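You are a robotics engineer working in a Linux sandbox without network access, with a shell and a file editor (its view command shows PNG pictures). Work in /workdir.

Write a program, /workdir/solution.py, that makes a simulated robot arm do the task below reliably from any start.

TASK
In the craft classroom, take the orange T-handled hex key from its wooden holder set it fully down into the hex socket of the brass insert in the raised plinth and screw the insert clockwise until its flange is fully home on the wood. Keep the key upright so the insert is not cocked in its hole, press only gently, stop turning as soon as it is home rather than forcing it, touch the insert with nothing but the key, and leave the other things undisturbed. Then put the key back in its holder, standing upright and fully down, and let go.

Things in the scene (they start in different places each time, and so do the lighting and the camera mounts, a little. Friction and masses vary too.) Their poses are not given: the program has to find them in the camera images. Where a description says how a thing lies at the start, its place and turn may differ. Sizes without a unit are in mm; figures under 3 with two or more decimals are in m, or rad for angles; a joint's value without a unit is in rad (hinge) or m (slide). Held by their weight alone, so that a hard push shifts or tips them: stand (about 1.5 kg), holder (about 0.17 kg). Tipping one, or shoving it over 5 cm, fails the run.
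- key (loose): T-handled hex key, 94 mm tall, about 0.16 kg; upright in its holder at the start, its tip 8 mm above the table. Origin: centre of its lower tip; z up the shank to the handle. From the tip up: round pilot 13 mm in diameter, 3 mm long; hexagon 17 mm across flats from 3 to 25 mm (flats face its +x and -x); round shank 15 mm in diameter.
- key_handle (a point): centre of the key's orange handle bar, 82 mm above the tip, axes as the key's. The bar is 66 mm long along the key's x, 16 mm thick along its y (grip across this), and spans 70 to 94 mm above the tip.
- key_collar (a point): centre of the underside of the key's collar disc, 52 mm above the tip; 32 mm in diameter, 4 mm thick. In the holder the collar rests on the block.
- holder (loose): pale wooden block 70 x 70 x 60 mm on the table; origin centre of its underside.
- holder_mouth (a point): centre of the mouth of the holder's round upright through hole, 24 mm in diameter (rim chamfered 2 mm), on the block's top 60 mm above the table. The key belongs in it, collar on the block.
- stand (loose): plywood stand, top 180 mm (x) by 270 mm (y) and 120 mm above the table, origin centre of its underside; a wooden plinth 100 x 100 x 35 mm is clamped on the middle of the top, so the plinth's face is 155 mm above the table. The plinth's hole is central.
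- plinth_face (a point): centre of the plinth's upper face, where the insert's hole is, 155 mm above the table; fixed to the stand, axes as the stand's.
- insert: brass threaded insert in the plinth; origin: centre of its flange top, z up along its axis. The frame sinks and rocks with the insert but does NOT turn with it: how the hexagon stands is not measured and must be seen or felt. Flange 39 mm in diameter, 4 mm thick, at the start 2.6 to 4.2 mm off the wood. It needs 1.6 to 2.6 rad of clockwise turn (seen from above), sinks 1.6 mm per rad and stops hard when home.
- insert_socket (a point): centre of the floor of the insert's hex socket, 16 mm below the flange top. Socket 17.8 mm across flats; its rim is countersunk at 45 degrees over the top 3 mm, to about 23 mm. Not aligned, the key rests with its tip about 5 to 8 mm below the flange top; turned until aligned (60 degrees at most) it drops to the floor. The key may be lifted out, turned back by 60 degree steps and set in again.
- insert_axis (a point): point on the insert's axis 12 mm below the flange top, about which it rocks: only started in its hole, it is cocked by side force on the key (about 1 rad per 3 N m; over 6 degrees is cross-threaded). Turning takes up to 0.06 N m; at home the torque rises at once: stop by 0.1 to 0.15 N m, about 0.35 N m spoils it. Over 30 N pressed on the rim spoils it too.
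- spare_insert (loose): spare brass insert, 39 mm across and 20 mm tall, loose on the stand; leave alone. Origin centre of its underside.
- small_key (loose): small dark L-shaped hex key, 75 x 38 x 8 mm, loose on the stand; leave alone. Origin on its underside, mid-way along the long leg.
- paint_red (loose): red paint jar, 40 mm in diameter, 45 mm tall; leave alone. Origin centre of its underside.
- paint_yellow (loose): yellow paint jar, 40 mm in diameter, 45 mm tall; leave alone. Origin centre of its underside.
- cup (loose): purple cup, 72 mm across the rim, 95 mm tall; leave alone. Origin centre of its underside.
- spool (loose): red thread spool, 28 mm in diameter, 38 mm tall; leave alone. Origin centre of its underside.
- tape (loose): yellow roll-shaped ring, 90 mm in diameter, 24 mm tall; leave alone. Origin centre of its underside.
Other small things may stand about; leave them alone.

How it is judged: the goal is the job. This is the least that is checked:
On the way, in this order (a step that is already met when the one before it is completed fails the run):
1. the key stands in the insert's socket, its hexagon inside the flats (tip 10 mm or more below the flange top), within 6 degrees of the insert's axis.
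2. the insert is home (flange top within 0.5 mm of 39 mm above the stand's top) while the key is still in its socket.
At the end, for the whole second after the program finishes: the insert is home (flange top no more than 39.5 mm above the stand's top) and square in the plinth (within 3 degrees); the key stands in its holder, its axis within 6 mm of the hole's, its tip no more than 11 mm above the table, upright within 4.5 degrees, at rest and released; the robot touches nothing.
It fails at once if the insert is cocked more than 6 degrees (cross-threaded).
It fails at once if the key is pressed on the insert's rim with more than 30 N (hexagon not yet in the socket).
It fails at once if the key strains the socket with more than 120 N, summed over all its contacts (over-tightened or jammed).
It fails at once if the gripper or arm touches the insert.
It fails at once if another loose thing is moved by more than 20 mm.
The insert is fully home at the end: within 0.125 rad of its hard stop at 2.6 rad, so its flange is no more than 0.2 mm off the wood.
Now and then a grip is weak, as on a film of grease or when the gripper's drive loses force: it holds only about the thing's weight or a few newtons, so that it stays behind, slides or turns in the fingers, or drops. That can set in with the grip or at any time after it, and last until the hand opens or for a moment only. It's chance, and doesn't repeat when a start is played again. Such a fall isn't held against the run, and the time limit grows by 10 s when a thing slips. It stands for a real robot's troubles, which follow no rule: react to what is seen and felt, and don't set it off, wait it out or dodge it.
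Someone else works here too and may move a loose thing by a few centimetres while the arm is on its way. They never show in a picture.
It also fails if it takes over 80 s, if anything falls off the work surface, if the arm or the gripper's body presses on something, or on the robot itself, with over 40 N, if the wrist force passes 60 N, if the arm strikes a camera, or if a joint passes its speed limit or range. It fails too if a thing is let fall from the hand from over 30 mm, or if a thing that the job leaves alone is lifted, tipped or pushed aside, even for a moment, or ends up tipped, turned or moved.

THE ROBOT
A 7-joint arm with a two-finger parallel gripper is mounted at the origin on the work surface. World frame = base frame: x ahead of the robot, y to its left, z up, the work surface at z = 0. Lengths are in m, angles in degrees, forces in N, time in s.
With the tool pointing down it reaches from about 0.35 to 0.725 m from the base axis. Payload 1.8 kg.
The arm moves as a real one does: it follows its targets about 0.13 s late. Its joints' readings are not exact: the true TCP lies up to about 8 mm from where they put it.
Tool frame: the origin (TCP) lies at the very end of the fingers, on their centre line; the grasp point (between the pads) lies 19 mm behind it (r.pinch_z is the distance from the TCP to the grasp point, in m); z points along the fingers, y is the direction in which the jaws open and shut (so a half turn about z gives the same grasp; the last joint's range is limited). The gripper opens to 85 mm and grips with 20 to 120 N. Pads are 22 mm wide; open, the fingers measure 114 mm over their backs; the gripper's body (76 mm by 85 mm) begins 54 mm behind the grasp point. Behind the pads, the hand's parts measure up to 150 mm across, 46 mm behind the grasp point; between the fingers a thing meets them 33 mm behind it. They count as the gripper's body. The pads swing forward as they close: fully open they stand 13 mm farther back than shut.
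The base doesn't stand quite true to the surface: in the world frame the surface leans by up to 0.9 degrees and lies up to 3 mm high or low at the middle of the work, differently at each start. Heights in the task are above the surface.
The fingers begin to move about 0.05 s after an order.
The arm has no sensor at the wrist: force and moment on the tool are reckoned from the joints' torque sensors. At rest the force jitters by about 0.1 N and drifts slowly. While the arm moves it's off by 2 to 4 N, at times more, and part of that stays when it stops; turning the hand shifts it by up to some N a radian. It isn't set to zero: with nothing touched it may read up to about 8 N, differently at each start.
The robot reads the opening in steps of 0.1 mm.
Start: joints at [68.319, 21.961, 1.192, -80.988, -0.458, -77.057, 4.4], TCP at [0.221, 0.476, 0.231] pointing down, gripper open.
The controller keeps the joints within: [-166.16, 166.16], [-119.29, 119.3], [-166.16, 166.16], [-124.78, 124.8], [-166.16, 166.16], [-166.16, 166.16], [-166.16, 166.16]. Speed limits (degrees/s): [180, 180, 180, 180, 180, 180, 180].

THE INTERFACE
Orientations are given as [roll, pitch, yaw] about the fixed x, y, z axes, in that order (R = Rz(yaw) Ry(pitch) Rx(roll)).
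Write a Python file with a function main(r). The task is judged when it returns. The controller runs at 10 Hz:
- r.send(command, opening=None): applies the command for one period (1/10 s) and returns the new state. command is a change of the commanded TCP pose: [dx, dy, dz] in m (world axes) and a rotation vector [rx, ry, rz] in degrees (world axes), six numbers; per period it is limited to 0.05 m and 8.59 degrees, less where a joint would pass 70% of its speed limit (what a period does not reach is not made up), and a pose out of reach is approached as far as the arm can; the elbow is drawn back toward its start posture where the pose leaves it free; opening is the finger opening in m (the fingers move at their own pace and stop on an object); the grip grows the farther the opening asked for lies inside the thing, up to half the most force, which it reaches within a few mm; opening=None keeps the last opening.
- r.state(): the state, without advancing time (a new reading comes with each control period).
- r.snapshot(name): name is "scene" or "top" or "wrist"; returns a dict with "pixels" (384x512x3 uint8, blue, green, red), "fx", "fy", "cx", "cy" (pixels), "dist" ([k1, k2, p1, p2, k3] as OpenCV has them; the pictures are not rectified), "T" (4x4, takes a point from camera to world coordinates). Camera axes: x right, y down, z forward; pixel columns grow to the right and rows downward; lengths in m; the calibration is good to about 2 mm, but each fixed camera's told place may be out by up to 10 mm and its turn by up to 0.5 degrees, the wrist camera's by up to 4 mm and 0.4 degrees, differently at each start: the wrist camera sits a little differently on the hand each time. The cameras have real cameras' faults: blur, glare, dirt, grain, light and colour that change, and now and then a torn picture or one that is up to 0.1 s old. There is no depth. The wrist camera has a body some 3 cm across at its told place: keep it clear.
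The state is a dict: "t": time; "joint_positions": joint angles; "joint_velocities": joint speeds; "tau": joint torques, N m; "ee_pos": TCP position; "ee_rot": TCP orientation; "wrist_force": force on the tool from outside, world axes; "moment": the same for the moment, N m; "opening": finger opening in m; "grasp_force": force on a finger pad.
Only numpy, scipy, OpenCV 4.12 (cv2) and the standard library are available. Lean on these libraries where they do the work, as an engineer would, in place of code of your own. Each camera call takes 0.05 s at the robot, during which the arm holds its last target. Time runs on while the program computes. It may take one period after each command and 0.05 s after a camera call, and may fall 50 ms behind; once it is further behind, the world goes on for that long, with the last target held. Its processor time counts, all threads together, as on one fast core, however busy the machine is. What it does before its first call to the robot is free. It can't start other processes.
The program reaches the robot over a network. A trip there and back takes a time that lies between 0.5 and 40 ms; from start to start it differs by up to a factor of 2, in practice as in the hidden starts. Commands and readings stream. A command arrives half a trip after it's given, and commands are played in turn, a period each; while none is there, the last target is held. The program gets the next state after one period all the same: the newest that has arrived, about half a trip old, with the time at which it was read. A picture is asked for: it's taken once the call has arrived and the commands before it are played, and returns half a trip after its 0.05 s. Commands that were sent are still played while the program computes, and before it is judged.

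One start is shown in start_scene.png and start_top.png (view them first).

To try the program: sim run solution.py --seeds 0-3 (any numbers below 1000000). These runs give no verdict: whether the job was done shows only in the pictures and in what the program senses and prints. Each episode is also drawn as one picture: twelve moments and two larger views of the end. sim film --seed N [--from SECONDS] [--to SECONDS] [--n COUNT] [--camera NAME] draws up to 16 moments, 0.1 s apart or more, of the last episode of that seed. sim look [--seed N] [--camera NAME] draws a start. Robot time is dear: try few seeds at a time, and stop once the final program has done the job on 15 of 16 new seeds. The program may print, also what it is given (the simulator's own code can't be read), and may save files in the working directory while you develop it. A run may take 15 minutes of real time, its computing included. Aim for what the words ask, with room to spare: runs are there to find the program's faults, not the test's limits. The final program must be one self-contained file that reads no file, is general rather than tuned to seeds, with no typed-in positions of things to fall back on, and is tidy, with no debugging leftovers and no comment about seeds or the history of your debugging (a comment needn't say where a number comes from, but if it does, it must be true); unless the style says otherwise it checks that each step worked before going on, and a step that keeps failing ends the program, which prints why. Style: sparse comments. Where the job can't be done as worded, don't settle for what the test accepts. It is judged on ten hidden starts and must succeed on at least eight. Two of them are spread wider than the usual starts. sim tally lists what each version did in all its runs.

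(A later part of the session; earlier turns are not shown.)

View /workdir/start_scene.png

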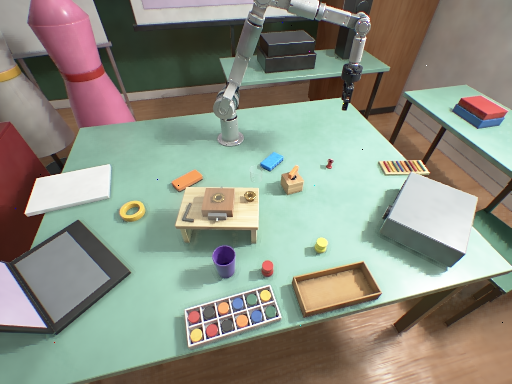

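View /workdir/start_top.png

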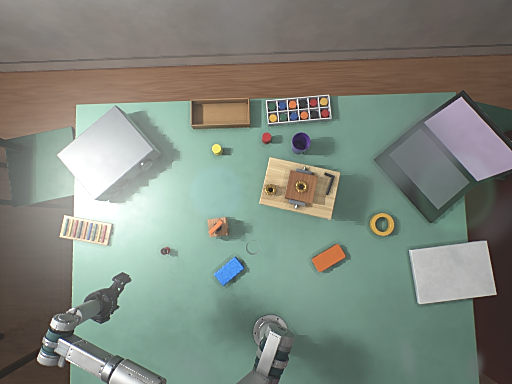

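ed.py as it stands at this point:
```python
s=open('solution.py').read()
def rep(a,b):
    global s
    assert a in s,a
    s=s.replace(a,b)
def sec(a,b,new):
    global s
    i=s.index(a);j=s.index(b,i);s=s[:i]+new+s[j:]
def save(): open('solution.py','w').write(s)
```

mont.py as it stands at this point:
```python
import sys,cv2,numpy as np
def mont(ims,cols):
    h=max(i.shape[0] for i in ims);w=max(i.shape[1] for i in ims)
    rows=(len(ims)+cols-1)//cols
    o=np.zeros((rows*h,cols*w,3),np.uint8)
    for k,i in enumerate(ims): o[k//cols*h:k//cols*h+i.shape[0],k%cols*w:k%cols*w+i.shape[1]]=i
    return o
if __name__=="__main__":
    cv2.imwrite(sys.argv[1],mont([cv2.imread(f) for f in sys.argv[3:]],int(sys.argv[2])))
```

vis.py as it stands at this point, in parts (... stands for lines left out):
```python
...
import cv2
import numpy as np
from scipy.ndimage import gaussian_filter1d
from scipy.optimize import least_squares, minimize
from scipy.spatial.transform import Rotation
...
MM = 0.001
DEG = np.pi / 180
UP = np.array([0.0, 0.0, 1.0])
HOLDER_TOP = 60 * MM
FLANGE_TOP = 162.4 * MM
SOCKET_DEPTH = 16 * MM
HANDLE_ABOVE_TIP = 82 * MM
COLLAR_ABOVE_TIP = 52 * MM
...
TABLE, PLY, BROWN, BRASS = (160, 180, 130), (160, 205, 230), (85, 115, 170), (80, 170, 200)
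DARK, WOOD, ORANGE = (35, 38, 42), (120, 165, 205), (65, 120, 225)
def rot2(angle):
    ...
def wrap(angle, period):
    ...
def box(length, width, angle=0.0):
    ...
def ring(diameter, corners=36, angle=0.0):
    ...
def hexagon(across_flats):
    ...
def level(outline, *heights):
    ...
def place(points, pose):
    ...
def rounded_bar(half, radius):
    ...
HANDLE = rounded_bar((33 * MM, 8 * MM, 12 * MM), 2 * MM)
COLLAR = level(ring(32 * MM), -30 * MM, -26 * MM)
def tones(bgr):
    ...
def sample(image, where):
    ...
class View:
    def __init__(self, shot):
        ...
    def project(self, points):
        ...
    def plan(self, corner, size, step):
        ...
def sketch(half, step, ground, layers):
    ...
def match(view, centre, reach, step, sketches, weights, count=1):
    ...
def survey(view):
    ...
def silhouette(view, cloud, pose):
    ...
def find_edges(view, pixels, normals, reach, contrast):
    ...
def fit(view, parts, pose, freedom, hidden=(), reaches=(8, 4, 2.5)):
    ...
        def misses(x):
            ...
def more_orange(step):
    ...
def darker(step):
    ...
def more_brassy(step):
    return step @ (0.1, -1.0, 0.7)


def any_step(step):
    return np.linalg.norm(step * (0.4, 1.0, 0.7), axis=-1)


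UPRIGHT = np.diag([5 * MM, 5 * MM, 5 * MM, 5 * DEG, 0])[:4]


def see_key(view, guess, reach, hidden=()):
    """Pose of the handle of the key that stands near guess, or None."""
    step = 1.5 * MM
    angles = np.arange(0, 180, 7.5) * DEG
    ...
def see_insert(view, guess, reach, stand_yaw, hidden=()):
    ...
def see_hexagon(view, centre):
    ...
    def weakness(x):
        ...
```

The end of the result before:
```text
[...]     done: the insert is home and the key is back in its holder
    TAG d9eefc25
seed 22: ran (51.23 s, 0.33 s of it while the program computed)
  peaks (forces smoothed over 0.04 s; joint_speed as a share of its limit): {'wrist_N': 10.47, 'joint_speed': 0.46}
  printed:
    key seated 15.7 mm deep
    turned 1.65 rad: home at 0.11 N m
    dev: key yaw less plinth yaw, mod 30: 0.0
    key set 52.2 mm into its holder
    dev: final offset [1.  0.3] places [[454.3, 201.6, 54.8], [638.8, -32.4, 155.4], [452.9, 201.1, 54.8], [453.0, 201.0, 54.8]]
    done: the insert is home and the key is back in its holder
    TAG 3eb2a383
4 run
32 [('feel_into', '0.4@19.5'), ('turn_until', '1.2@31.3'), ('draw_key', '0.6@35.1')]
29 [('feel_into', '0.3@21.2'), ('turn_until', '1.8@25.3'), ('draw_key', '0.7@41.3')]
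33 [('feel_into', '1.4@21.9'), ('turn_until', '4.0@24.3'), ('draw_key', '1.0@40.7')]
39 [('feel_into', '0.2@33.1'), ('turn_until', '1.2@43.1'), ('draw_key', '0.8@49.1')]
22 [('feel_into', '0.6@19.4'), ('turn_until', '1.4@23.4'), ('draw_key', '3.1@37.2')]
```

```bash
cd /workdir; sed -n '1,/^class Job/p' solution.py; awk 'length>122{print FILENAME": "FNR" "length}' solution.py; python3 - <<'E'
import ast,re
s=open('solution.py').read()
for n in ast.walk(ast.parse(s)):
    nm=n.name if isinstance(n,(ast.FunctionDef,ast.ClassDef)) else n.id if isinstance(n,ast.Name) and isinstance(n.ctx,ast.Store) else None
    if nm and len(re.findall(r'\b'+nm+r'\b',s))<2:print('unused',nm)
E
```

```text
"""Screw the brass insert home with the T-handled hex key, then put the key back in its holder."""
from contextlib import suppress

import cv2
import numpy as np
from scipy.ndimage import gaussian_filter1d
from scipy.optimize import least_squares, minimize
from scipy.spatial.transform import Rotation

cv2.setNumThreads(1)

MM = 0.001
DEG = np.pi / 180
UP = np.array([0.0, 0.0, 1.0])

HOLDER_TOP = 60 * MM
FLANGE_TOP, FLANGE_TOP_HOME = 162.4 * MM, 159 * MM
SOCKET_DEPTH = 16 * MM
HANDLE_ABOVE_TIP = 82 * MM
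COLLAR_ABOVE_TIP = 52 * MM
HANDLE_ABOVE_COLLAR = HANDLE_ABOVE_TIP - COLLAR_ABOVE_TIP
SINK_PER_RAD = 1.6 * MM
LEAST_TURN, MOST_TURN = 1.6, 2.6
LOST_MOTION = 14 * DEG  # the hand's turn that the loose grip and half the socket's play take up

OPEN, LOOSE, SHUT = 32 * MM, 17.5 * MM, 0.0
BITE = 18 * MM  # how far the fingertips reach below the handle's centre
PAD_WIDTH = 22 * MM
TOUCH_FORCE = 4.0
LOOK_HEIGHT = 200 * MM
CLEAR_HEIGHT = 185 * MM
MOST_REACH = 0.715

# Rough colours (blue, green, red); only their contrasts matter.
TABLE, PLY, BROWN, BRASS = (160, 180, 130), (160, 205, 230), (85, 115, 170), (80, 170, 200)
DARK, WOOD, ORANGE = (35, 38, 42), (120, 165, 205), (65, 120, 225)


def rot2(angle):
    return np.array([[np.cos(angle), -np.sin(angle)], [np.sin(angle), np.cos(angle)]])


def wrap(angle, period):
    return (angle + period / 2) % period - period / 2


def box(length, width, angle=0.0):
    return np.array([[1, 1], [-1, 1], [-1, -1], [1, -1]]) * [length / 2, width / 2] @ rot2(angle).T


def ring(diameter, corners=36, angle=0.0):
    a = angle + np.arange(corners) * 2 * np.pi / corners
    return diameter / 2 * np.column_stack([np.cos(a), np.sin(a)])


def hexagon(across_flats):
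    return ring(across_flats / np.cos(30 * DEG), 6, 30 * DEG)


def level(outline, *heights):
    return np.vstack([np.column_stack([outline, np.full(len(outline), z)]) for z in heights])


def place(points, pose):
    """pose is x, y, z, yaw and pitch."""
    return Rotation.from_euler("ZY", pose[3:]).apply(points) + pose[:3]


def rounded_bar(half, radius):
    signs = np.array(np.meshgrid([-1, 1], [-1, 1], [-1, 1])).reshape(3, -1).T
    bulge = np.array(np.meshgrid([0, 1], [0, 1], [0, 1])).reshape(3, -1).T[1:]
    corner = np.array(half) - radius + radius * bulge / np.linalg.norm(bulge, axis=1)[:, None]
    return (signs[:, None] * corner).reshape(-1, 3)


# The key's parts, about the centre of its handle.
HANDLE = rounded_bar((33 * MM, 8 * MM, 12 * MM), 3.3 * MM)
COLLAR = level(ring(32 * MM), -30 * MM, -26 * MM)
BIT = level(ring(20 * MM), -HANDLE_ABOVE_TIP, -57 * MM)
# The holder about its mouth; the plinth's face and the knurled flange about the flange top.
BLOCK = level(box(70 * MM, 70 * MM), 0, -HOLDER_TOP)
BLOCK_TOP = BLOCK[:4]
PLINTH = level(box(100 * MM, 100 * MM), 155 * MM - FLANGE_TOP)


def tones(bgr):
    """Brightness, redness and yellowness, on a log scale."""
    b, g, r = np.moveaxis(np.log(np.asarray(bgr, np.float32) + 20), -1, 0)
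    return np.stack([(b + g + r) / 3, r - g, (r + g) / 2 - b], -1)


def sample(image, where):
    where = where.astype(np.float32)
    return cv2.remap(image, where[..., 0], where[..., 1], cv2.INTER_LINEAR, borderMode=cv2.BORDER_REPLICATE)


class View:
    def __init__(self, shot, T=None):
        self.pixels = np.asarray(shot["pixels"], np.float32)
        self.K = np.array([[shot["fx"], 0, shot["cx"]], [0, shot["fy"], shot["cy"]], [0, 0, 1.0]])
        self.dist = np.asarray(shot["dist"], float)
        self.T = np.asarray(shot["T"] if T is None else T, float)
        self.to_camera = np.linalg.inv(self.T)[:3]

    def project(self, points):
        local = points @ self.to_camera[:, :3].T + self.to_camera[:, 3]
        return cv2.projectPoints(local, np.zeros(3), np.zeros(3), self.K, self.dist)[0][:, 0]

    def plan(self, corner, size, step):
        """The picture laid on a level plane: pixel (col, row) lies at corner + step * (col, row)."""
        H = np.column_stack([self.to_camera[:, :2] * step, self.to_camera @ np.append(corner, 1)])
        maps = cv2.initUndistortRectifyMap(self.K, self.dist, np.linalg.inv(H), np.eye(3), size, cv2.CV_32FC2)
        return tones(sample(self.pixels, maps[0]))


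def sketch(half, step, ground, layers):
    n = 2 * round(half / step) + 1
    image = np.full((4 * n, 4 * n, 3), ground, np.uint8)
    for outline, colour in layers:
        cv2.fillPoly(image, [np.round((outline / step * 4 + 2 * n - 0.5) * 16).astype(np.int32)], colour, shift=4)
    return tones(cv2.resize(image, (n, n), interpolation=cv2.INTER_AREA))


def match(view, centre, reach, step, sketches, weights, count=1):
    """The best places for the sketches on the level plane around centre, as (score, point, sketch index)."""
    half = sketches[0].shape[0] // 2
    cells = np.round(np.broadcast_to(reach, 2) / step).astype(int)
    planes = cv2.split(view.plan(centre - np.append(cells + half, 0) * step, tuple(2 * (cells + half) + 1), step))
    scores = np.array([sum(w * cv2.matchTemplate(p, t, cv2.TM_CCOEFF_NORMED)
                           for w, p, t in zip(weights, planes, cv2.split(s)) if w) for s in sketches])
    best, found = scores.max(0), []
    for _ in range(count):
        _, score, _, (col, row) = cv2.minMaxLoc(best)
        found.append((score, centre + np.append([col, row] - cells, 0) * step, scores[:, row, col].argmax()))
        cv2.circle(best, (col, row), 3 * half // 4, -1.0, -1)
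    return found


def candidates(view, height, half, shapes, weights):
    """Places in the work area that look like one of the shapes, each a list of (convex part, colour)."""
    centre, step = np.array([0.52, 0, height]), 5 * MM
    slant = (centre - view.T[:3, 3])[:2] / (centre - view.T[:3, 3])[2]

    def outline(part):
        return cv2.convexHull((part[:, :2] - (part[:, 2:] - height) * slant).astype(np.float32))[:, 0]

    sketches = [sketch(half, step, TABLE, [(outline(part), colour) for part, colour in shape]) for shape in shapes]
    return [(score, point[:2]) for score, point, _ in match(view, centre, (0.26, 0.5), step, sketches, weights, 6)
            if 0.3 < np.linalg.norm(point[:2]) < MOST_REACH + 0.06]


def ranked(first, second):
    """Merge two cameras' candidates, best first. Either camera may be blinded by glare."""
    scored = [(score + 0.3 * max([s for s, p in others if np.linalg.norm(p - point) < 45 * MM], default=0), point)
              for own, others in ((first, second), (second, first)) for score, point in own]
    places = []
    for _, point in sorted(scored, key=lambda item: -item[0]):
        if all(np.linalg.norm(point - p) > 55 * MM for p in places):
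            places.append(point)
    return places[:3]


def survey_stand(views):
    shapes = [[(level(box(0.18, 0.27, a), 0.105, 0.12), PLY), (level(box(0.1, 0.1, a), 0.12, 0.155), BROWN),
               (level(ring(41 * MM), FLANGE_TOP), BRASS), (level(ring(20 * MM), FLANGE_TOP), DARK)]
              for a in np.arange(0, 180, 10) * DEG]
    return ranked(*(candidates(view, 0.14, 0.16, shapes, (0.25, 0.5, 0.25)) for view in views))


def survey_holder(views):
    shapes = [[(place(BLOCK, [0, 0, HOLDER_TOP, a, 0]), WOOD),
               (place(HANDLE, [0, 0, HOLDER_TOP + HANDLE_ABOVE_COLLAR, b, 0]), ORANGE)]
              for a in np.arange(0, 90, 22.5) * DEG for b in np.arange(0, 180, 45) * DEG]
    return ranked(*(candidates(view, 0.05, 0.08, shapes, (0, 0.6, 0.4)) for view in views))


def silhouette(view, cloud, pose):
    """Points along the outline of a convex part: in the part's frame, in the picture, and their outward normals."""
    pixels = view.project(place(cloud, pose))
    order = cv2.convexHull(pixels.astype(np.float32), returnPoints=False)[:, 0]
    loop = np.append(order, order[0])
    sides = np.diff(pixels[loop], axis=0)
    lengths = np.linalg.norm(sides, axis=1)
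    ends = np.cumsum(lengths)
    along = np.linspace(0, ends[-1], int(np.clip(ends[-1] / 3, 20, 150)), endpoint=False)
    k = np.searchsorted(ends, along, side="right")
    back = ((ends[k] - along) / lengths[k])[:, None]
    points = cloud[loop[k]] * back + cloud[loop[k + 1]] * (1 - back)
    return points, view.project(place(points, pose)), sides[k, ::-1] * [1, -1] / lengths[k, None]


def find_edges(view, pixels, normals, reach, contrast):
    """Offset along each normal of the edge with the best contrast, and whether there is one."""
    offsets = np.arange(-reach - 3, reach + 3.1, 0.5)
    line = pixels[:, None] + offsets[:, None] * normals[:, None]
    side = (normals[:, ::-1] * [1, -1])[:, None]
    profile = sum(sample(view.pixels, line + k * side) for k in (-1, 0, 1)) / 3
    strength = contrast(-2 * gaussian_filter1d(tones(profile), 2.0, axis=1, order=1))
    peak = (strength * np.exp(-0.5 * (offsets / reach) ** 2))[:, 6:-6].argmax(1) + 6
    rows = np.arange(len(peak))
    change = profile[rows, peak + 5] - profile[rows, peak - 5]
    slope = np.einsum("nkc,nc->nk", gaussian_filter1d(profile, 1.2, axis=1, order=1), change)
    weight = np.maximum(slope, 1e-3) ** 2 * (np.abs(offsets - offsets[peak, None]) <= 2)
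    return weight @ offsets / weight.sum(1), strength[rows, peak] > 0.015


def fit(view, parts, pose, freedom, hidden=(), reaches=(8, 4, 2.5)):
    """Move pose along the rows of freedom (each a plausible error) until the parts' outlines lie on edges.

    The parts are (points, contrast), the nearest first. Returns the pose and how much of the outline agrees, 0 to 1.
    """
    start, x = np.array(pose, float), np.zeros(len(freedom))
    for reach in reaches:
        mask = np.zeros(view.pixels.shape[:2], np.uint8)
        cv2.rectangle(mask, (0, 0), mask.shape[::-1], 1, 10)
        covers, rows = list(hidden), []
        for index, (cloud, contrast) in enumerate(parts):
            for cover in covers:
                cv2.fillConvexPoly(mask, cv2.convexHull(np.round(cover).astype(np.int32)), 1)
            points, pixels, normals = silhouette(view, cloud, start + x @ freedom)
            offset, found = find_edges(view, pixels, normals, reach, contrast)
            row = np.column_stack([points, pixels + offset[:, None] * normals, normals, found, np.full(len(found), index)])
            rows.append(row[sample(mask, pixels[None])[0] == 0])
            covers = [pixels + 3 * normals]
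        points, edges, normals, found, part = np.split(np.vstack(rows), [3, 5, 7, 8], axis=1)
        found, part = found[:, 0] > 0, part[:, 0]
        if found.sum() < 12:
            return start, 0.0

        def misses(x):
            return ((view.project(place(points, start + x @ freedom)) - edges) * normals).sum(1)

        x = least_squares(lambda x: np.append(misses(x)[found], 0.3 * x), x, loss="cauchy",
                          f_scale=reach / 4, ftol=1e-3, max_nfev=10).x
    agrees = found & (np.abs(misses(x)) < 1.3)
    side = np.where(part == 0, np.round(np.arctan2(*normals.T) / (90 * DEG)) % 4, 3 + part)
    sides, counts = np.unique(side, return_counts=True)
    return start + x @ freedom, np.average([agrees[side == k].mean() for k in sides], weights=np.minimum(counts, 8))


# Contrasts: how well a step in tones, inside less outside, suits an outline.
def more_orange(step):
    return step @ (0, 1.0, 0.6)


def darker(step):
    return step @ (-0.5, 0, 0)


def more_brassy(step):
    return step @ (0.1, -1.0, 0.7)


def any_step(step):
    return np.linalg.norm(step * (0.4, 1.0, 0.7), axis=-1)


FREEDOM = np.diag([5 * MM, 5 * MM, 5 * MM, 5 * DEG, 2 * DEG])
IN_HAND = np.diag([1 * MM, 2 * MM, 0.5 * MM, 2 * DEG, 0.5 * DEG])
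KEY = [(HANDLE, more_orange), (COLLAR, darker)]
# Where to start looking for a key that has slipped: mm up, degrees of pitch.
SLIPS = [(0, 0), (-4, 0), (4, 0), (-9, 0), (8, 0), (0, 8), (0, -8), (-15, 0), (-21, 0), (-10, 10), (-10, -10)]


def best_fit(view, parts, starts, freedom, hidden, reaches, enough=0.88):
    best = np.array(starts[0]), 0.0
    for start in starts:
        best = max(best, fit(view, parts, start, freedom, hidden, reaches), key=lambda result: result[1])
        if best[1] > enough:
            break
    return best


def see_holder(view, guess, hidden):
    step, angles = 2.5 * MM, np.arange(0, 90, 7.5) * DEG
    blocks = [sketch(60 * MM, step, TABLE, [(box(70 * MM, 70 * MM, a), WOOD)]) for a in angles]
    _, centre, k = match(view, guess[:3], 70 * MM, step, blocks, (0, 0.7, 0.3))[0]
    starts = [[*centre, angles[k] + a * DEG, 0] for a in (0, 15, -15)] + [guess]
    return fit_holder(view, starts, FREEDOM[:4], hidden, (14, 8, 4, 2.5))


def confirm_holder(view, guess, hidden):
    return fit_holder(view, [guess], FREEDOM[:2], hidden, (4, 2.5))


def fit_holder(view, starts, freedom, hidden, reaches):
    # Seen at a slant, the block's sides may look like wood or mirror the table.
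    return max((best_fit(view, [(shape, more_orange)], starts, freedom, hidden, reaches) for shape in (BLOCK_TOP, BLOCK)),
               key=lambda result: result[1])


def see_key(view, guess, hidden):
    step, angles = 1.5 * MM, np.arange(0, 180, 7.5) * DEG
    bars = [sketch(36 * MM, step, WOOD, [(ring(32 * MM), DARK), (box(68 * MM, 19 * MM, a), ORANGE)]) for a in angles]
    _, centre, k = match(view, guess[:3], 6 * MM, step, bars, (0, 0.4, 0.6))[0]
    starts = [[*centre, angles[k], 0]] + [[*guess[:3], angles[k] + a, 0] for a in angles[::3]]
    return best_fit(view, KEY, starts, FREEDOM[:4], hidden, (7, 4, 2.5), 0.8)


def key_agreement(view, pose, hidden):
    return fit(view, KEY, pose, 0.02 * IN_HAND, hidden, (2.5,))[1]


def see_plinth(view, guess, hidden):
    step, angles = 2 * MM, np.arange(0, 90, 6) * DEG
    plinths = [sketch(66 * MM, step, PLY, [(box(0.1, 0.1, a), BROWN), (ring(41 * MM), BRASS), (ring(20 * MM), DARK)])
               for a in angles]
    _, centre, k = match(view, guess[:3], 66 * MM, step, plinths, (0.3, 0.5, 0.2))[0]
    starts = [[*centre, angles[k], 0], guess]
    return best_fit(view, [(PLINTH, any_step)], starts, FREEDOM[:4], hidden, (7, 4, 2.5))


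def see_socket(view, centre):
    """Yaw of a flat of the socket: where its three hexagonal edges lie best on the picture's."""
    share = np.linspace(0.12, 0.88, 7)[:, None, None]
    inner, outer = [], []
    for across, z in ((23.6 * MM, 0), (17.8 * MM, -3 * MM), (17.8 * MM, -SOCKET_DEPTH)):
        for edges, grow in ((inner, -1.2 * MM), (outer, 1.2 * MM)):
            corners = level(hexagon(across + grow), z)
            edges.append((corners * share + np.roll(corners, 1, 0) * (1 - share)).transpose(1, 0, 2))
    points = np.array([inner, outer])

    def weakness(x):
        pose = np.array([*(centre[:2] + x[:2] * MM), centre[2], x[2] * 5 * DEG, 0])
        seen = sample(view.pixels, view.project(place(points.reshape(-1, 3), pose))[None]).reshape(points.shape)
        return -np.linalg.norm((seen[0] - seen[1]).mean(2), axis=-1).mean()

    x = min((np.array([0.0, 0.0, k]) for k in range(12)), key=weakness)
    options = {"initial_simplex": np.vstack([x, x + 0.6 * np.eye(3)]), "xatol": 0.05, "fatol": 0.1}
    return minimize(weakness, x, method="Nelder-Mead", options=options).x[2] * 5 * DEG


def palm_area(view):
    """The strip along the foot of the wrist picture that the gripper's dark body fills."""
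    height, width = view.pixels.shape[:2]
    brightness = np.median(tones(view.pixels[-64:, width // 2 - 50:width // 2 + 10])[..., 0], axis=1)
    top = height - 64 + gaussian_filter1d(brightness, 1, order=1).argmin() - 3
    return np.array([[0, top], [width, top], [width, height], [0, height]])


class Chart:
    """Places of things and the wrist camera's mounting error, estimated together from all sightings."""

    def __init__(self):
        self.sightings, self.index, self.moves = [], {}, []
        self.solution, self.cost = np.zeros(6), 0.0

    @staticmethod
    def mount_effect(view, point):
        axes = view.T[:3, :3]
        return np.hstack([axes, np.cross(axes.T, point - view.T[:3, 3]).T])

    def corrected(self, view, pose):
        return pose + np.append(self.mount_effect(view, pose[:3]) @ self.solution[:6], (0, 0))

    def mount_error(self):
        error = np.eye(4)
        error[:3, :3], error[:3, 3] = Rotation.from_rotvec(self.solution[3:6]).as_matrix(), self.solution[:3]
        return error

    def apparent(self, view, pose):
        return 2 * pose - self.corrected(view, pose)

    def solve(self, sightings):
        unknowns = np.eye(9 + 3 * max(s[0] for s in sightings))
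        places = unknowns[6:].reshape(-1, 3, len(unknowns))
        A, b = [unknowns[:3] / (2.5 * MM), unknowns[3:6] / (0.25 * DEG)], [np.zeros(6)]
        for k, point, effect, weight in sightings:
            A.append(weight @ (places[k] - effect @ unknowns[:6]))
            b.append(weight @ point)
        for before, after in self.moves:
            A.append((places[after, 2] - places[before, 2]) / (0.5 * MM))
            b.append([0])
        A, b = np.vstack(A), np.concatenate(b)
        solution = np.linalg.lstsq(A, b, rcond=None)[0]
        return solution, np.sum((A @ solution - b) ** 2)

    def where(self, name):
        return self.solution[6:].reshape(-1, 3)[self.index[name]]

    def add(self, name, view, pose, moved=False):
        """The thing's pose with this sighting counted; one that does not fit the earlier ones means it was moved."""
        ray = pose[:3] - view.T[:3, 3]
        along = np.outer(ray, ray) / (ray @ ray)
        across = np.eye(3) - along
        sighting = pose[:3], self.mount_effect(view, pose[:3]), (across / 0.002 + along / 0.008) / np.linalg.norm(ray)
        known, new = self.index.get(name), len(self.solution) // 3 - 2
        if known is None:
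            self.index[name] = new
        elif (moved or np.linalg.norm(across @ (self.corrected(view, pose)[:3] - self.where(name))) > 13 * MM
              or self.solve(self.sightings + [(known, *sighting)])[1] > self.cost + 50):
            self.index[name] = new
            self.moves.append((known, new))
        self.sightings.append((self.index[name], *sighting))
        self.solution, self.cost = self.solve(self.sightings)
        return np.append(self.where(name), pose[3:])


def bearing(pos):
    return np.arctan2(pos[1], pos[0])


def attitude(pose):
    return Rotation.from_euler("ZY", pose[3:])


def raised(pose, height):
    return pose + [0, 0, height, 0, 0]


def within(frame, pose):
    return np.append(attitude(frame).inv().apply(pose[:3] - frame[:3]), pose[3:] - frame[3:])


def carried(frame, pose):
    return np.append(place(pose[:3], frame), pose[3:] + frame[3:])


class Arm:
    """Poses are x, y, z, yaw and pitch, with pitch 0 for the tool pointing down."""

    def __init__(self, robot):
        self.robot = robot
        self.target = np.zeros(5)
        # The arm settles on its commanded pose only once it has been told to move.
        self.step(raised(self.target, 0.5 * MM))
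        self.wait(10)
        self.target = self.pose * [1, 1, 1, 1, 0]

    @property
    def pose(self):
        _, pitch, yaw = np.array(self.state["ee_rot"]) * DEG
        return np.array([*self.state["ee_pos"], self.target[3] + wrap(yaw - self.target[3], 2 * np.pi), pitch])

    @property
    def force(self):
        return np.array(self.state["wrist_force"])

    def step(self, target, opening=None):
        turn = (attitude(target) * attitude(self.target).inv()).as_rotvec(degrees=True)
        self.state = self.robot.send(np.append(target[:3] - self.target[:3], turn).round(9), opening)
        self.target = np.array(target)

    def wait(self, periods, opening=None):
        for _ in range(periods):
            self.step(self.target, opening)

    def move(self, target, speed=0.4):
        change = target - self.target
        wrist_turn = change[3] - bearing(target) + bearing(self.target)
        seconds = max(np.linalg.norm(change[:3]) / speed, np.linalg.norm(change[3:]) / (80 * DEG),
                      abs(wrist_turn) / (90 * DEG))
        ramp = np.hanning(10 if np.linalg.norm(change[:2]) > 0.1 else 7)[1:-1]
        shares = np.convolve(np.ones(int(10 * seconds) + 1), ramp)
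        for share in shares / shares.sum():
            self.step(self.target + share * change)

    def settle(self, tolerance=1 * MM):
        for _ in range(15):
            before = self.pose
            self.wait(1)
            if max(np.linalg.norm((self.pose - self.target)[:3]), 3 * np.linalg.norm((self.pose - before)[:3])) < tolerance:
                return

    def yielded(self):
        """The target, moved part of the way to where the hand has been pushed sideways."""
        return self.target + 0.4 * (self.pose - self.target) * [1, 1, 0, 0, 0]

    def lower(self, stages, yield_below=-np.inf):
        """Go down through the (distance, speed) stages until something bears the tool; return whether it does."""
        drops, free = [], [self.force[2]] * 3
        for distance, speed in stages:
            count = max(int(np.ceil(10 * distance / speed)), 1)
            drops += [distance / count] * count
        for drop in drops + [0, 0, 0]:
            self.step(raised(self.yielded() if self.pose[2] < yield_below else self.target, -drop))
            zero = np.median(free[-20:])
            free.append(self.force[2])
            if self.force[2] - zero > TOUCH_FORCE:
                self.wait(2)
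                if self.force[2] - zero > TOUCH_FORCE:
                    return True
        return False

    def relax(self):
        self.step(raised(self.target, max(self.pose[2] - self.target[2], 0)))


class Trouble(Exception):
    pass


class Unseen(Trouble):
    pass


class Dropped(Trouble):
    pass


class Job:
solution.py: 222 123
solution.py: 462 124
unused more_brassy
unused main
```

```bash
cd /workdir; python3 - <<'E'
from ed import *
sec("def more_brassy","def any_step","")
rep("the plinth's face and the knurled flange about the flange top.","the plinth's face about the flange top.")
rep("def fit(view, parts, pose, freedom, hidden=(), reaches=(8, 4, 2.5)):","def fit(view, parts, pose, freedom, hidden, reaches):")
rep("FREEDOM = np.diag([5 * MM, 5 * MM, 5 * MM, 5 * DEG, 2 * DEG])","UPRIGHT = np.diag([5 * MM, 5 * MM, 5 * MM, 5 * DEG, 0])[:4]")
rep("FREEDOM[:4]","UPRIGHT");rep("FREEDOM[:2]","UPRIGHT[:2]")
rep("            row = np.column_stack([points, pixels + offset[:, None] * normals, normals,","            edges = pixels + offset[:, None] * normals\n            row = np.column_stack([points, edges, normals,")
rep("            if max(np.linalg.norm((self.pose - self.target)[:3]), 3 * np.linalg.norm((self.pose - before)[:3])) < tolerance:",
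"            error, drift = (np.linalg.norm((self.pose - other)[:3]) for other in (self.target, before))\n            if max(error, 3 * drift) < tolerance:")
save()
E
sim run solution.py --seeds 1000 | tee f0.txt; grep -q done: f0.txt && sim run solution.py --seeds 1001-1007 | tee f1.txt
```

```text
seed 1000: ran (61.82 s, 0.05 s of it while the program computed)
  peaks (forces smoothed over 0.04 s; joint_speed as a share of its limit): {'wrist_N': 7.74, 'joint_speed': 0.43}
  printed:
    key seated 15.2 mm deep
    turned 2.59 rad: home at 0.11 N m
    key set 52.4 mm into its holder
    done: the insert is home and the key is back in its holder
seed 1000 drawn, picture: /workdir/pics/film_39_1000.png
1 run
seed 1001: ran (58.44 s)
  peaks (forces smoothed over 0.04 s; joint_speed as a share of its limit): {'wrist_N': 16.55, 'joint_speed': 0.44}
  printed:
    key seated 13.9 mm deep
    turned 2.20 rad: home at 0.11 N m
    key set 53.8 mm into its holder
    done: the insert is home and the key is back in its holder
seed 1002: ran (53.43 s, 0.05 s of it while the program computed)
  peaks (forces smoothed over 0.04 s; joint_speed as a share of its limit): {'wrist_N': 9.28, 'joint_speed': 0.45}
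  printed:
    key seated 15.9 mm deep
    turned 1.71 rad: home at 0.11 N m
    key set 51.9 mm into its holder
    done: the insert is home and the key is back in its holder
seed 1003: ran (58.46 s, 0.05 s of it while the program computed)
  peaks (forces smoothed over 0.04 s; joint_speed as a share of its limit): {'wrist_N': 9.75, 'joint_speed': 0.45}
  printed:
    key seated 16.7 mm deep
    turned 2.30 rad: home at 0.11 N m
    key set 51.4 mm into its holder
    done: the insert is home and the key is back in its holder
seed 1004: ran (56.91 s, 0.05 s of it while the program computed)
  peaks (forces smoothed over 0.04 s; joint_speed as a share of its limit): {'wrist_N': 7.29, 'joint_speed': 0.44}
  printed:
    key seated 17.0 mm deep
    turned 2.12 rad: home at 0.11 N m
    key set 51.2 mm into its holder
    done: the insert is home and the key is back in its holder
seed 1005: ran (56.01 s, 0.05 s of it while the program computed)
  peaks (forces smoothed over 0.04 s; joint_speed as a share of its limit): {'wrist_N': 7.88, 'joint_speed': 0.45}
  printed:
    key seated 14.7 mm deep
    turned 2.20 rad: home at 0.11 N m
    key set 53.2 mm into its holder
    done: the insert is home and the key is back in its holder
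seed 1006: ran (55.38 s, 0.13 s of it while the program computed)
  peaks (forces smoothed over 0.04 s; joint_speed as a share of its limit): {'wrist_N': 9.83, 'joint_speed': 0.43}
  printed:
    key seated 16.0 mm deep
    turned 1.88 rad: home at 0.12 N m
    key set 52.2 mm into its holder
    done: the insert is home and the key is back in its holder
seed 1007: ran (55.65 s, 0.68 s of it while the program computed)
  peaks (forces smoothed over 0.04 s; joint_speed as a share of its limit): {'wrist_N': 8.03, 'joint_speed': 0.48}
  printed:
    key seated 16.3 mm deep
    turned 1.99 rad: home at 0.11 N m
    key set 52.0 mm into its holder
    done: the insert is home and the key is back in its holder
seed 1001 drawn, picture: /workdir/pics/film_46_1001.png
seed 1002 drawn, picture: /workdir/pics/film_46_1002.png
seed 1003 drawn, picture: /workdir/pics/film_46_1003.png
seed 1004 drawn, picture: /workdir/pics/film_46_1004.png
seed 1005 drawn, picture: /workdir/pics/film_46_1005.png
seed 1006 drawn, picture: /workdir/pics/film_46_1006.png
seed 1007 drawn, picture: /workdir/pics/film_46_1007.png
7 run
```

```bash
cd /workdir; sim run solution.py --seeds 1008-1015 | tee f2.txt | grep -v drawn; python3 - <<'E'
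import cv2,glob
from mont import mont
ims=[]
for s in range(1000,1016):
    im=cv2.imread(glob.glob(f'pics/film_*_{s}.png')[0])[675:]
    im=cv2.hconcat([im[:300,150:450],im[100:400,720:1080]]);cv2.putText(im,str(s),(5,290),0,.6,(255,0,255),2);ims.append(im)
cv2.imwrite('m.png',mont(ims,3))
E
sim tally
```

View /workdir/m.png

```text
seed 1008: ran (59.07 s)
  peaks (forces smoothed over 0.04 s; joint_speed as a share of its limit): {'wrist_N': 8.25, 'joint_speed': 0.45}
  printed:
    key seated 15.9 mm deep
    turned 2.43 rad: home at 0.11 N m
    key set 51.7 mm into its holder
    done: the insert is home and the key is back in its holder
seed 1009: ran (65.81 s, 0.16 s of it while the program computed)
  peaks (forces smoothed over 0.04 s; joint_speed as a share of its limit): {'wrist_N': 7.91, 'joint_speed': 0.44}
  printed:
    key seated 16.2 mm deep
    turned 1.71 rad: home at 0.11 N m
    the key has slipped out of the hand
    key set 51.9 mm into its holder
    done: the insert is home and the key is back in its holder
seed 1010: ran (54.8 s)
  peaks (forces smoothed over 0.04 s; joint_speed as a share of its limit): {'wrist_N': 9.16, 'joint_speed': 0.45}
  printed:
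    key seated 15.7 mm deep
    turned 2.04 rad: home at 0.11 N m
    key set 52.3 mm into its holder
    done: the insert is home and the key is back in its holder
seed 1011: ran (54.95 s, 0.13 s of it while the program computed)
  peaks (forces smoothed over 0.04 s; joint_speed as a share of its limit): {'wrist_N': 8.77, 'joint_speed': 0.43}
  printed:
    key seated 17.2 mm deep
    turned 2.02 rad: home at 0.11 N m
    key set 51.3 mm into its holder
    done: the insert is home and the key is back in its holder
seed 1012: ran (58.22 s, 0.4 s of it while the program computed)
  peaks (forces smoothed over 0.04 s; joint_speed as a share of its limit): {'wrist_N': 11.49, 'joint_speed': 0.42}
  printed:
    key seated 16.8 mm deep
    turned 2.45 rad: home at 0.11 N m
    key set 50.8 mm into its holder
    done: the insert is home and the key is back in its holder
seed 1013: ran (62.56 s, 0.05 s of it while the program computed)
  peaks (forces smoothed over 0.04 s; joint_speed as a share of its limit): {'wrist_N': 8.24, 'joint_speed': 0.45}
  printed:
    key seated 16.1 mm deep
    turned 1.93 rad: home at 0.11 N m
    poor grip on the key: gripping again
    key set 52.2 mm into its holder
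    done: the insert is home and the key is back in its holder
seed 1014: ran (64.17 s, 0.17 s of it while the program computed)
  peaks (forces smoothed over 0.04 s; joint_speed as a share of its limit): {'wrist_N': 8.34, 'joint_speed': 0.45}
  printed:
    key seated 14.1 mm deep
    turned 2.09 rad: home at 0.11 N m
    poor grip on the key: gripping again
    key set 53.5 mm into its holder
    done: the insert is home and the key is back in its holder
seed 1015: ran (58.49 s, 0.05 s of it while the program computed)
  peaks (forces smoothed over 0.04 s; joint_speed as a share of its limit): {'wrist_N': 7.48, 'joint_speed': 0.45}
  printed:
    key seated 14.8 mm deep
    turned 2.42 rad: home at 0.11 N m
    key set 52.6 mm into its holder
    done: the insert is home and the key is back in its holder
8 run
versions 1-3: 5 runs
version 4, dev.py: 1 runs, on seeds 0; peak wrist force 8 N, highest fall 0 mm, largest shift of a thing to be left alone 4 mm
version 5, dev.py: 1 runs, on seeds 9; peak wrist force 7 N, highest fall 0 mm, largest shift of a thing to be left alone 0 mm
version 6, dev.py: 6 runs, on seeds 10-15; peak wrist force 11 N, highest fall 0 mm, largest shift of a thing to be left alone 0 mm
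version 7, dev.py: 3 runs, on seeds 10-12; peak wrist force 12 N, highest fall 0 mm, largest shift of a thing to be left alone 0 mm
version 8, dev.py: 6 runs, on seeds 10,16-20; peak wrist force 2 N, highest fall 0 mm, largest shift of a thing to be left alone 0 mm
version 9, dev.py: 7 runs, on seeds 10,16-21; peak wrist force 12 N, highest fall 0 mm, largest shift of a thing to be left alone 0 mm
version 10, dev.py: 1 runs, on seeds 21; peak wrist force 3 N, highest fall 0 mm, largest shift of a thing to be left alone 0 mm
version 11, dev.py: 1 runs, on seeds 17; peak wrist force 2 N, highest fall 0 mm, largest shift of a thing to be left alone 0 mm
version 12, dev.py: 1 runs, on seeds 21; peak wrist force 10 N, highest fall 4 mm, largest shift of a thing to be left alone 0 mm
version 13, dev.py: 1 runs, on seeds 17; peak wrist force 10 N, highest fall 0 mm, largest shift of a thing to be left alone 1 mm
version 14, dev.py: 5 runs, on seeds 22,29,32-33,39; peak wrist force 10 N, highest fall 0 mm, largest shift of a thing to be left alone 0 mm
version 15, solution.py as it stands: 16 runs, on seeds 1000-1015; peak wrist force 17 N, highest fall 0 mm, largest shift of a thing to be left alone 0 mm
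```

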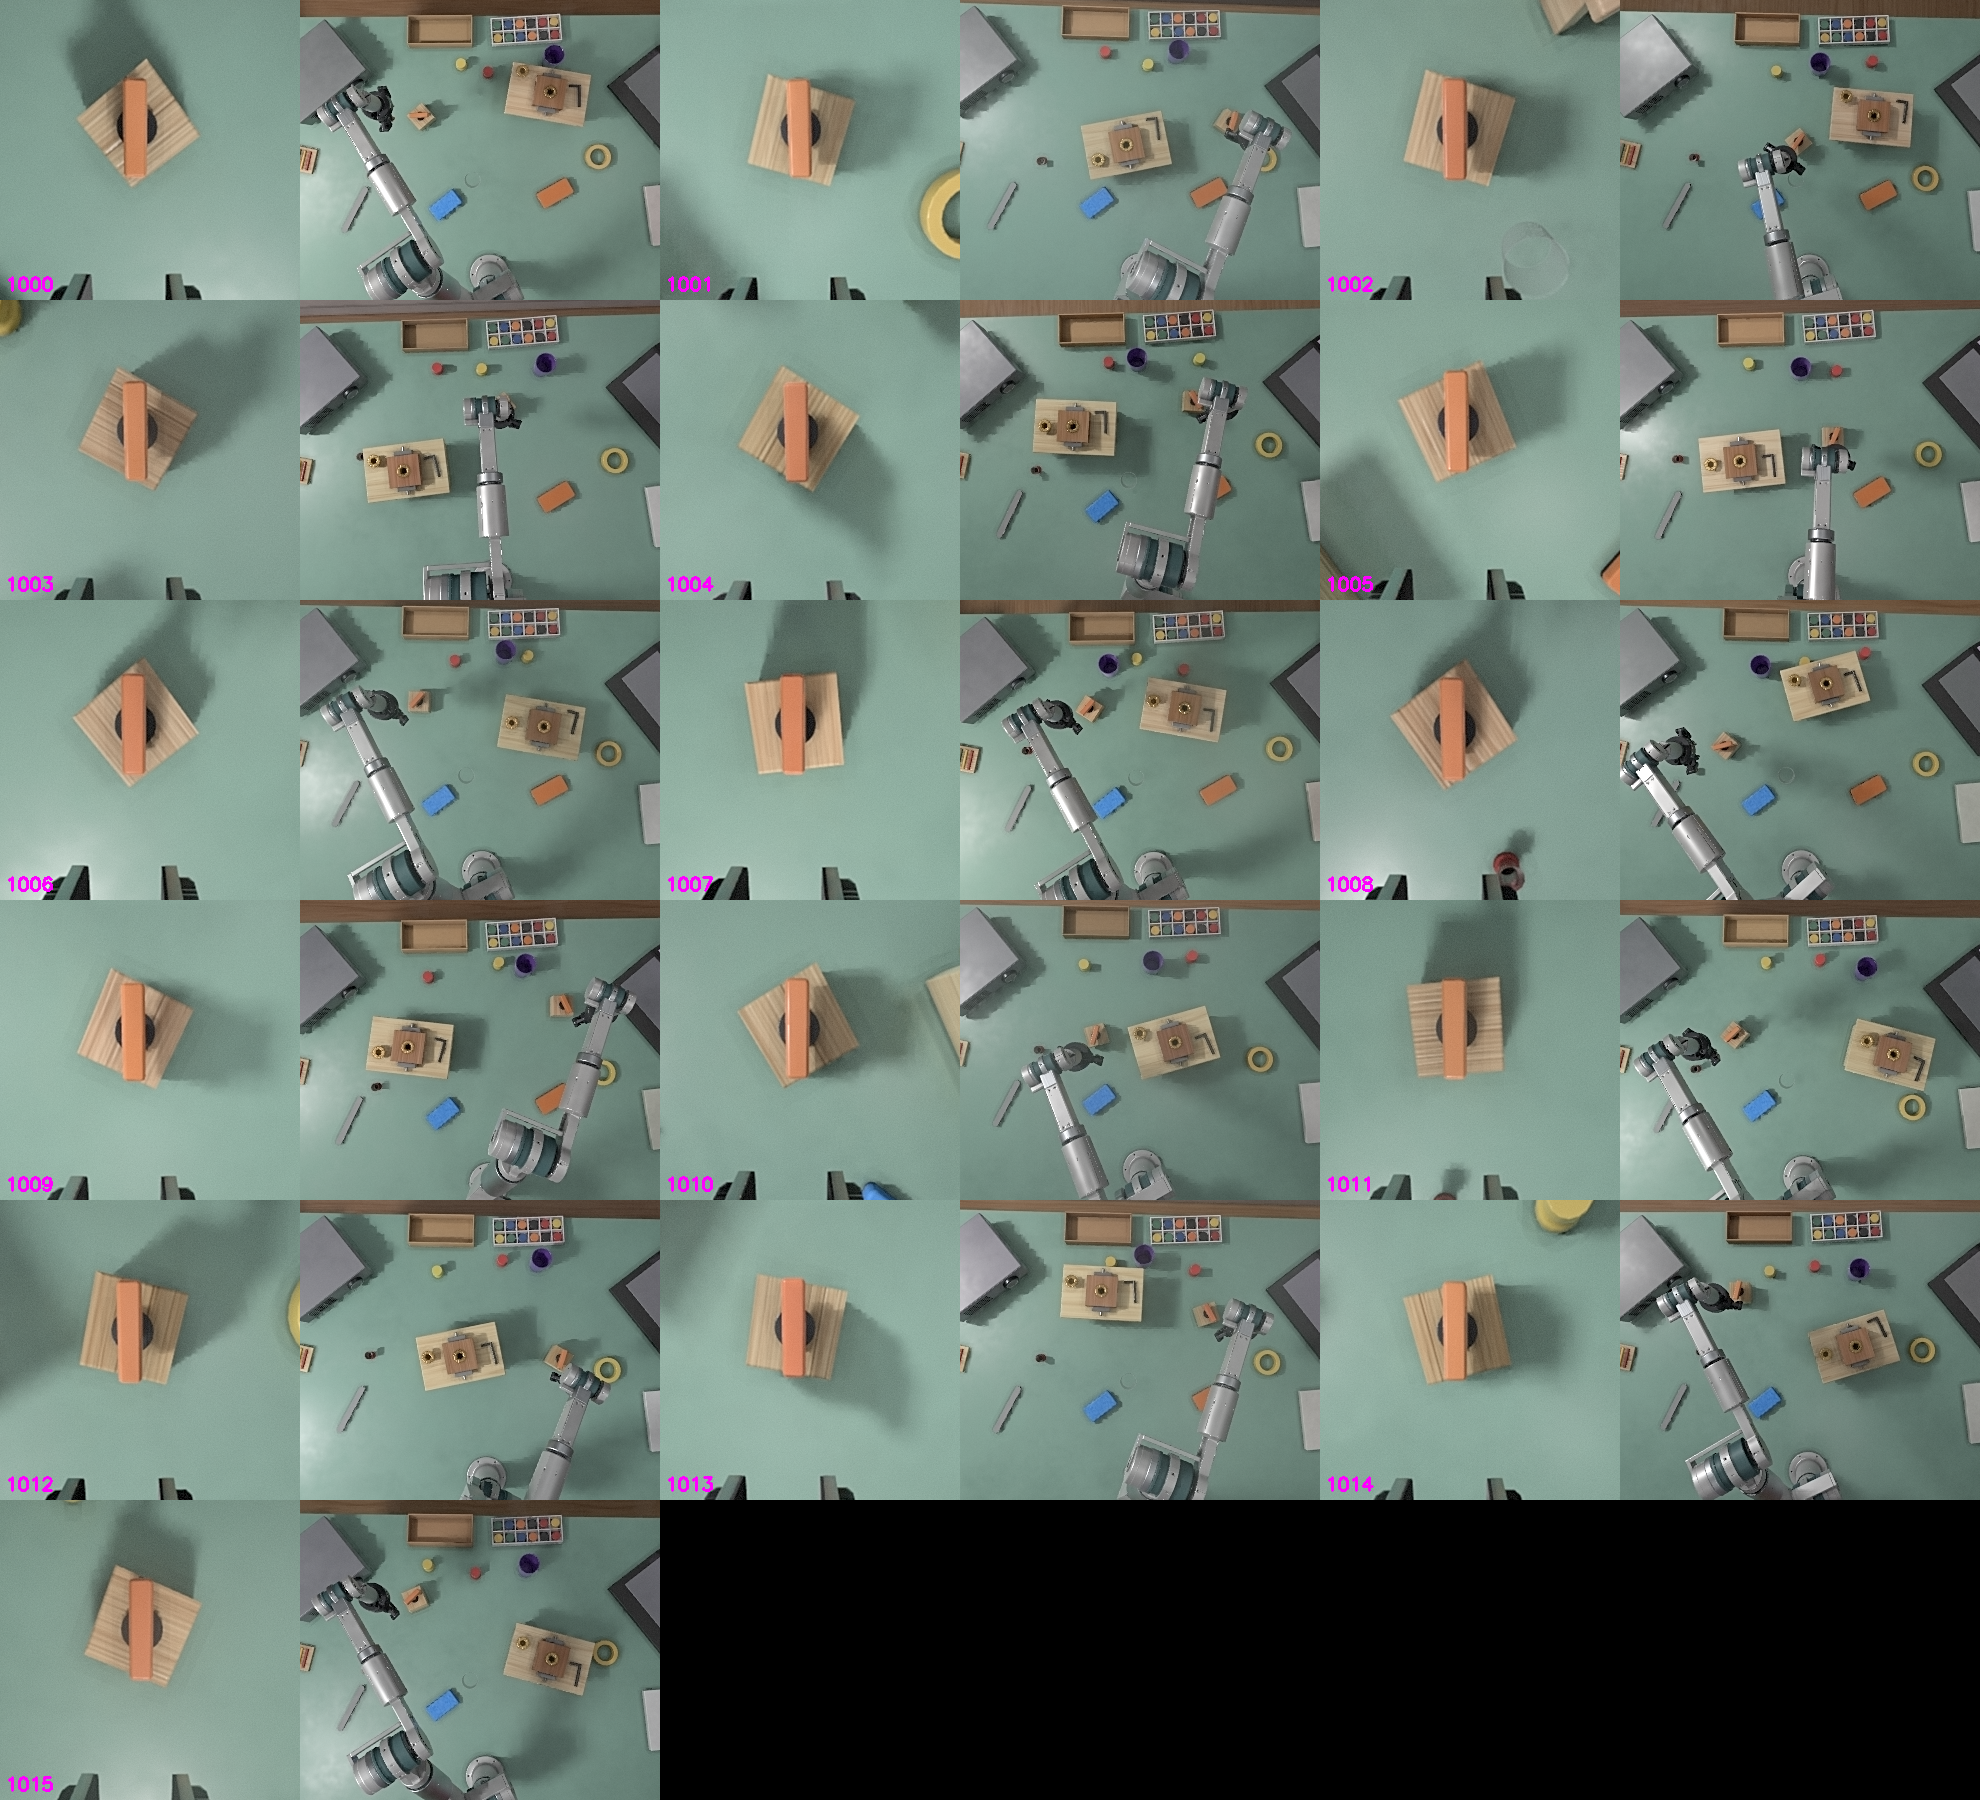

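```bash
cd /workdir; f=$(sim film --seed 1009 --from 34 --to 49 --n 16 --camera wrist | grep -o '/workdir/pics/[^ ]*png'); cp $f m.png
```

View /workdir/m.png

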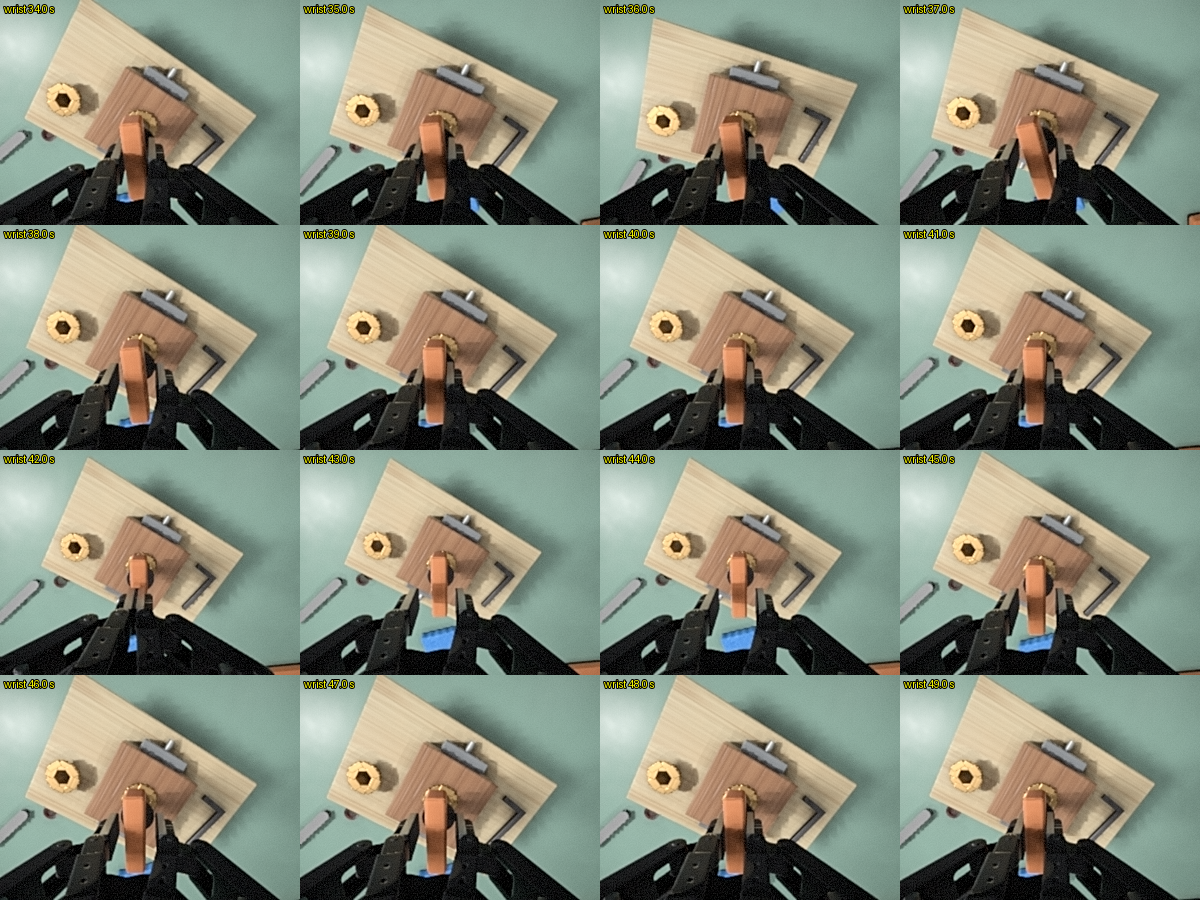

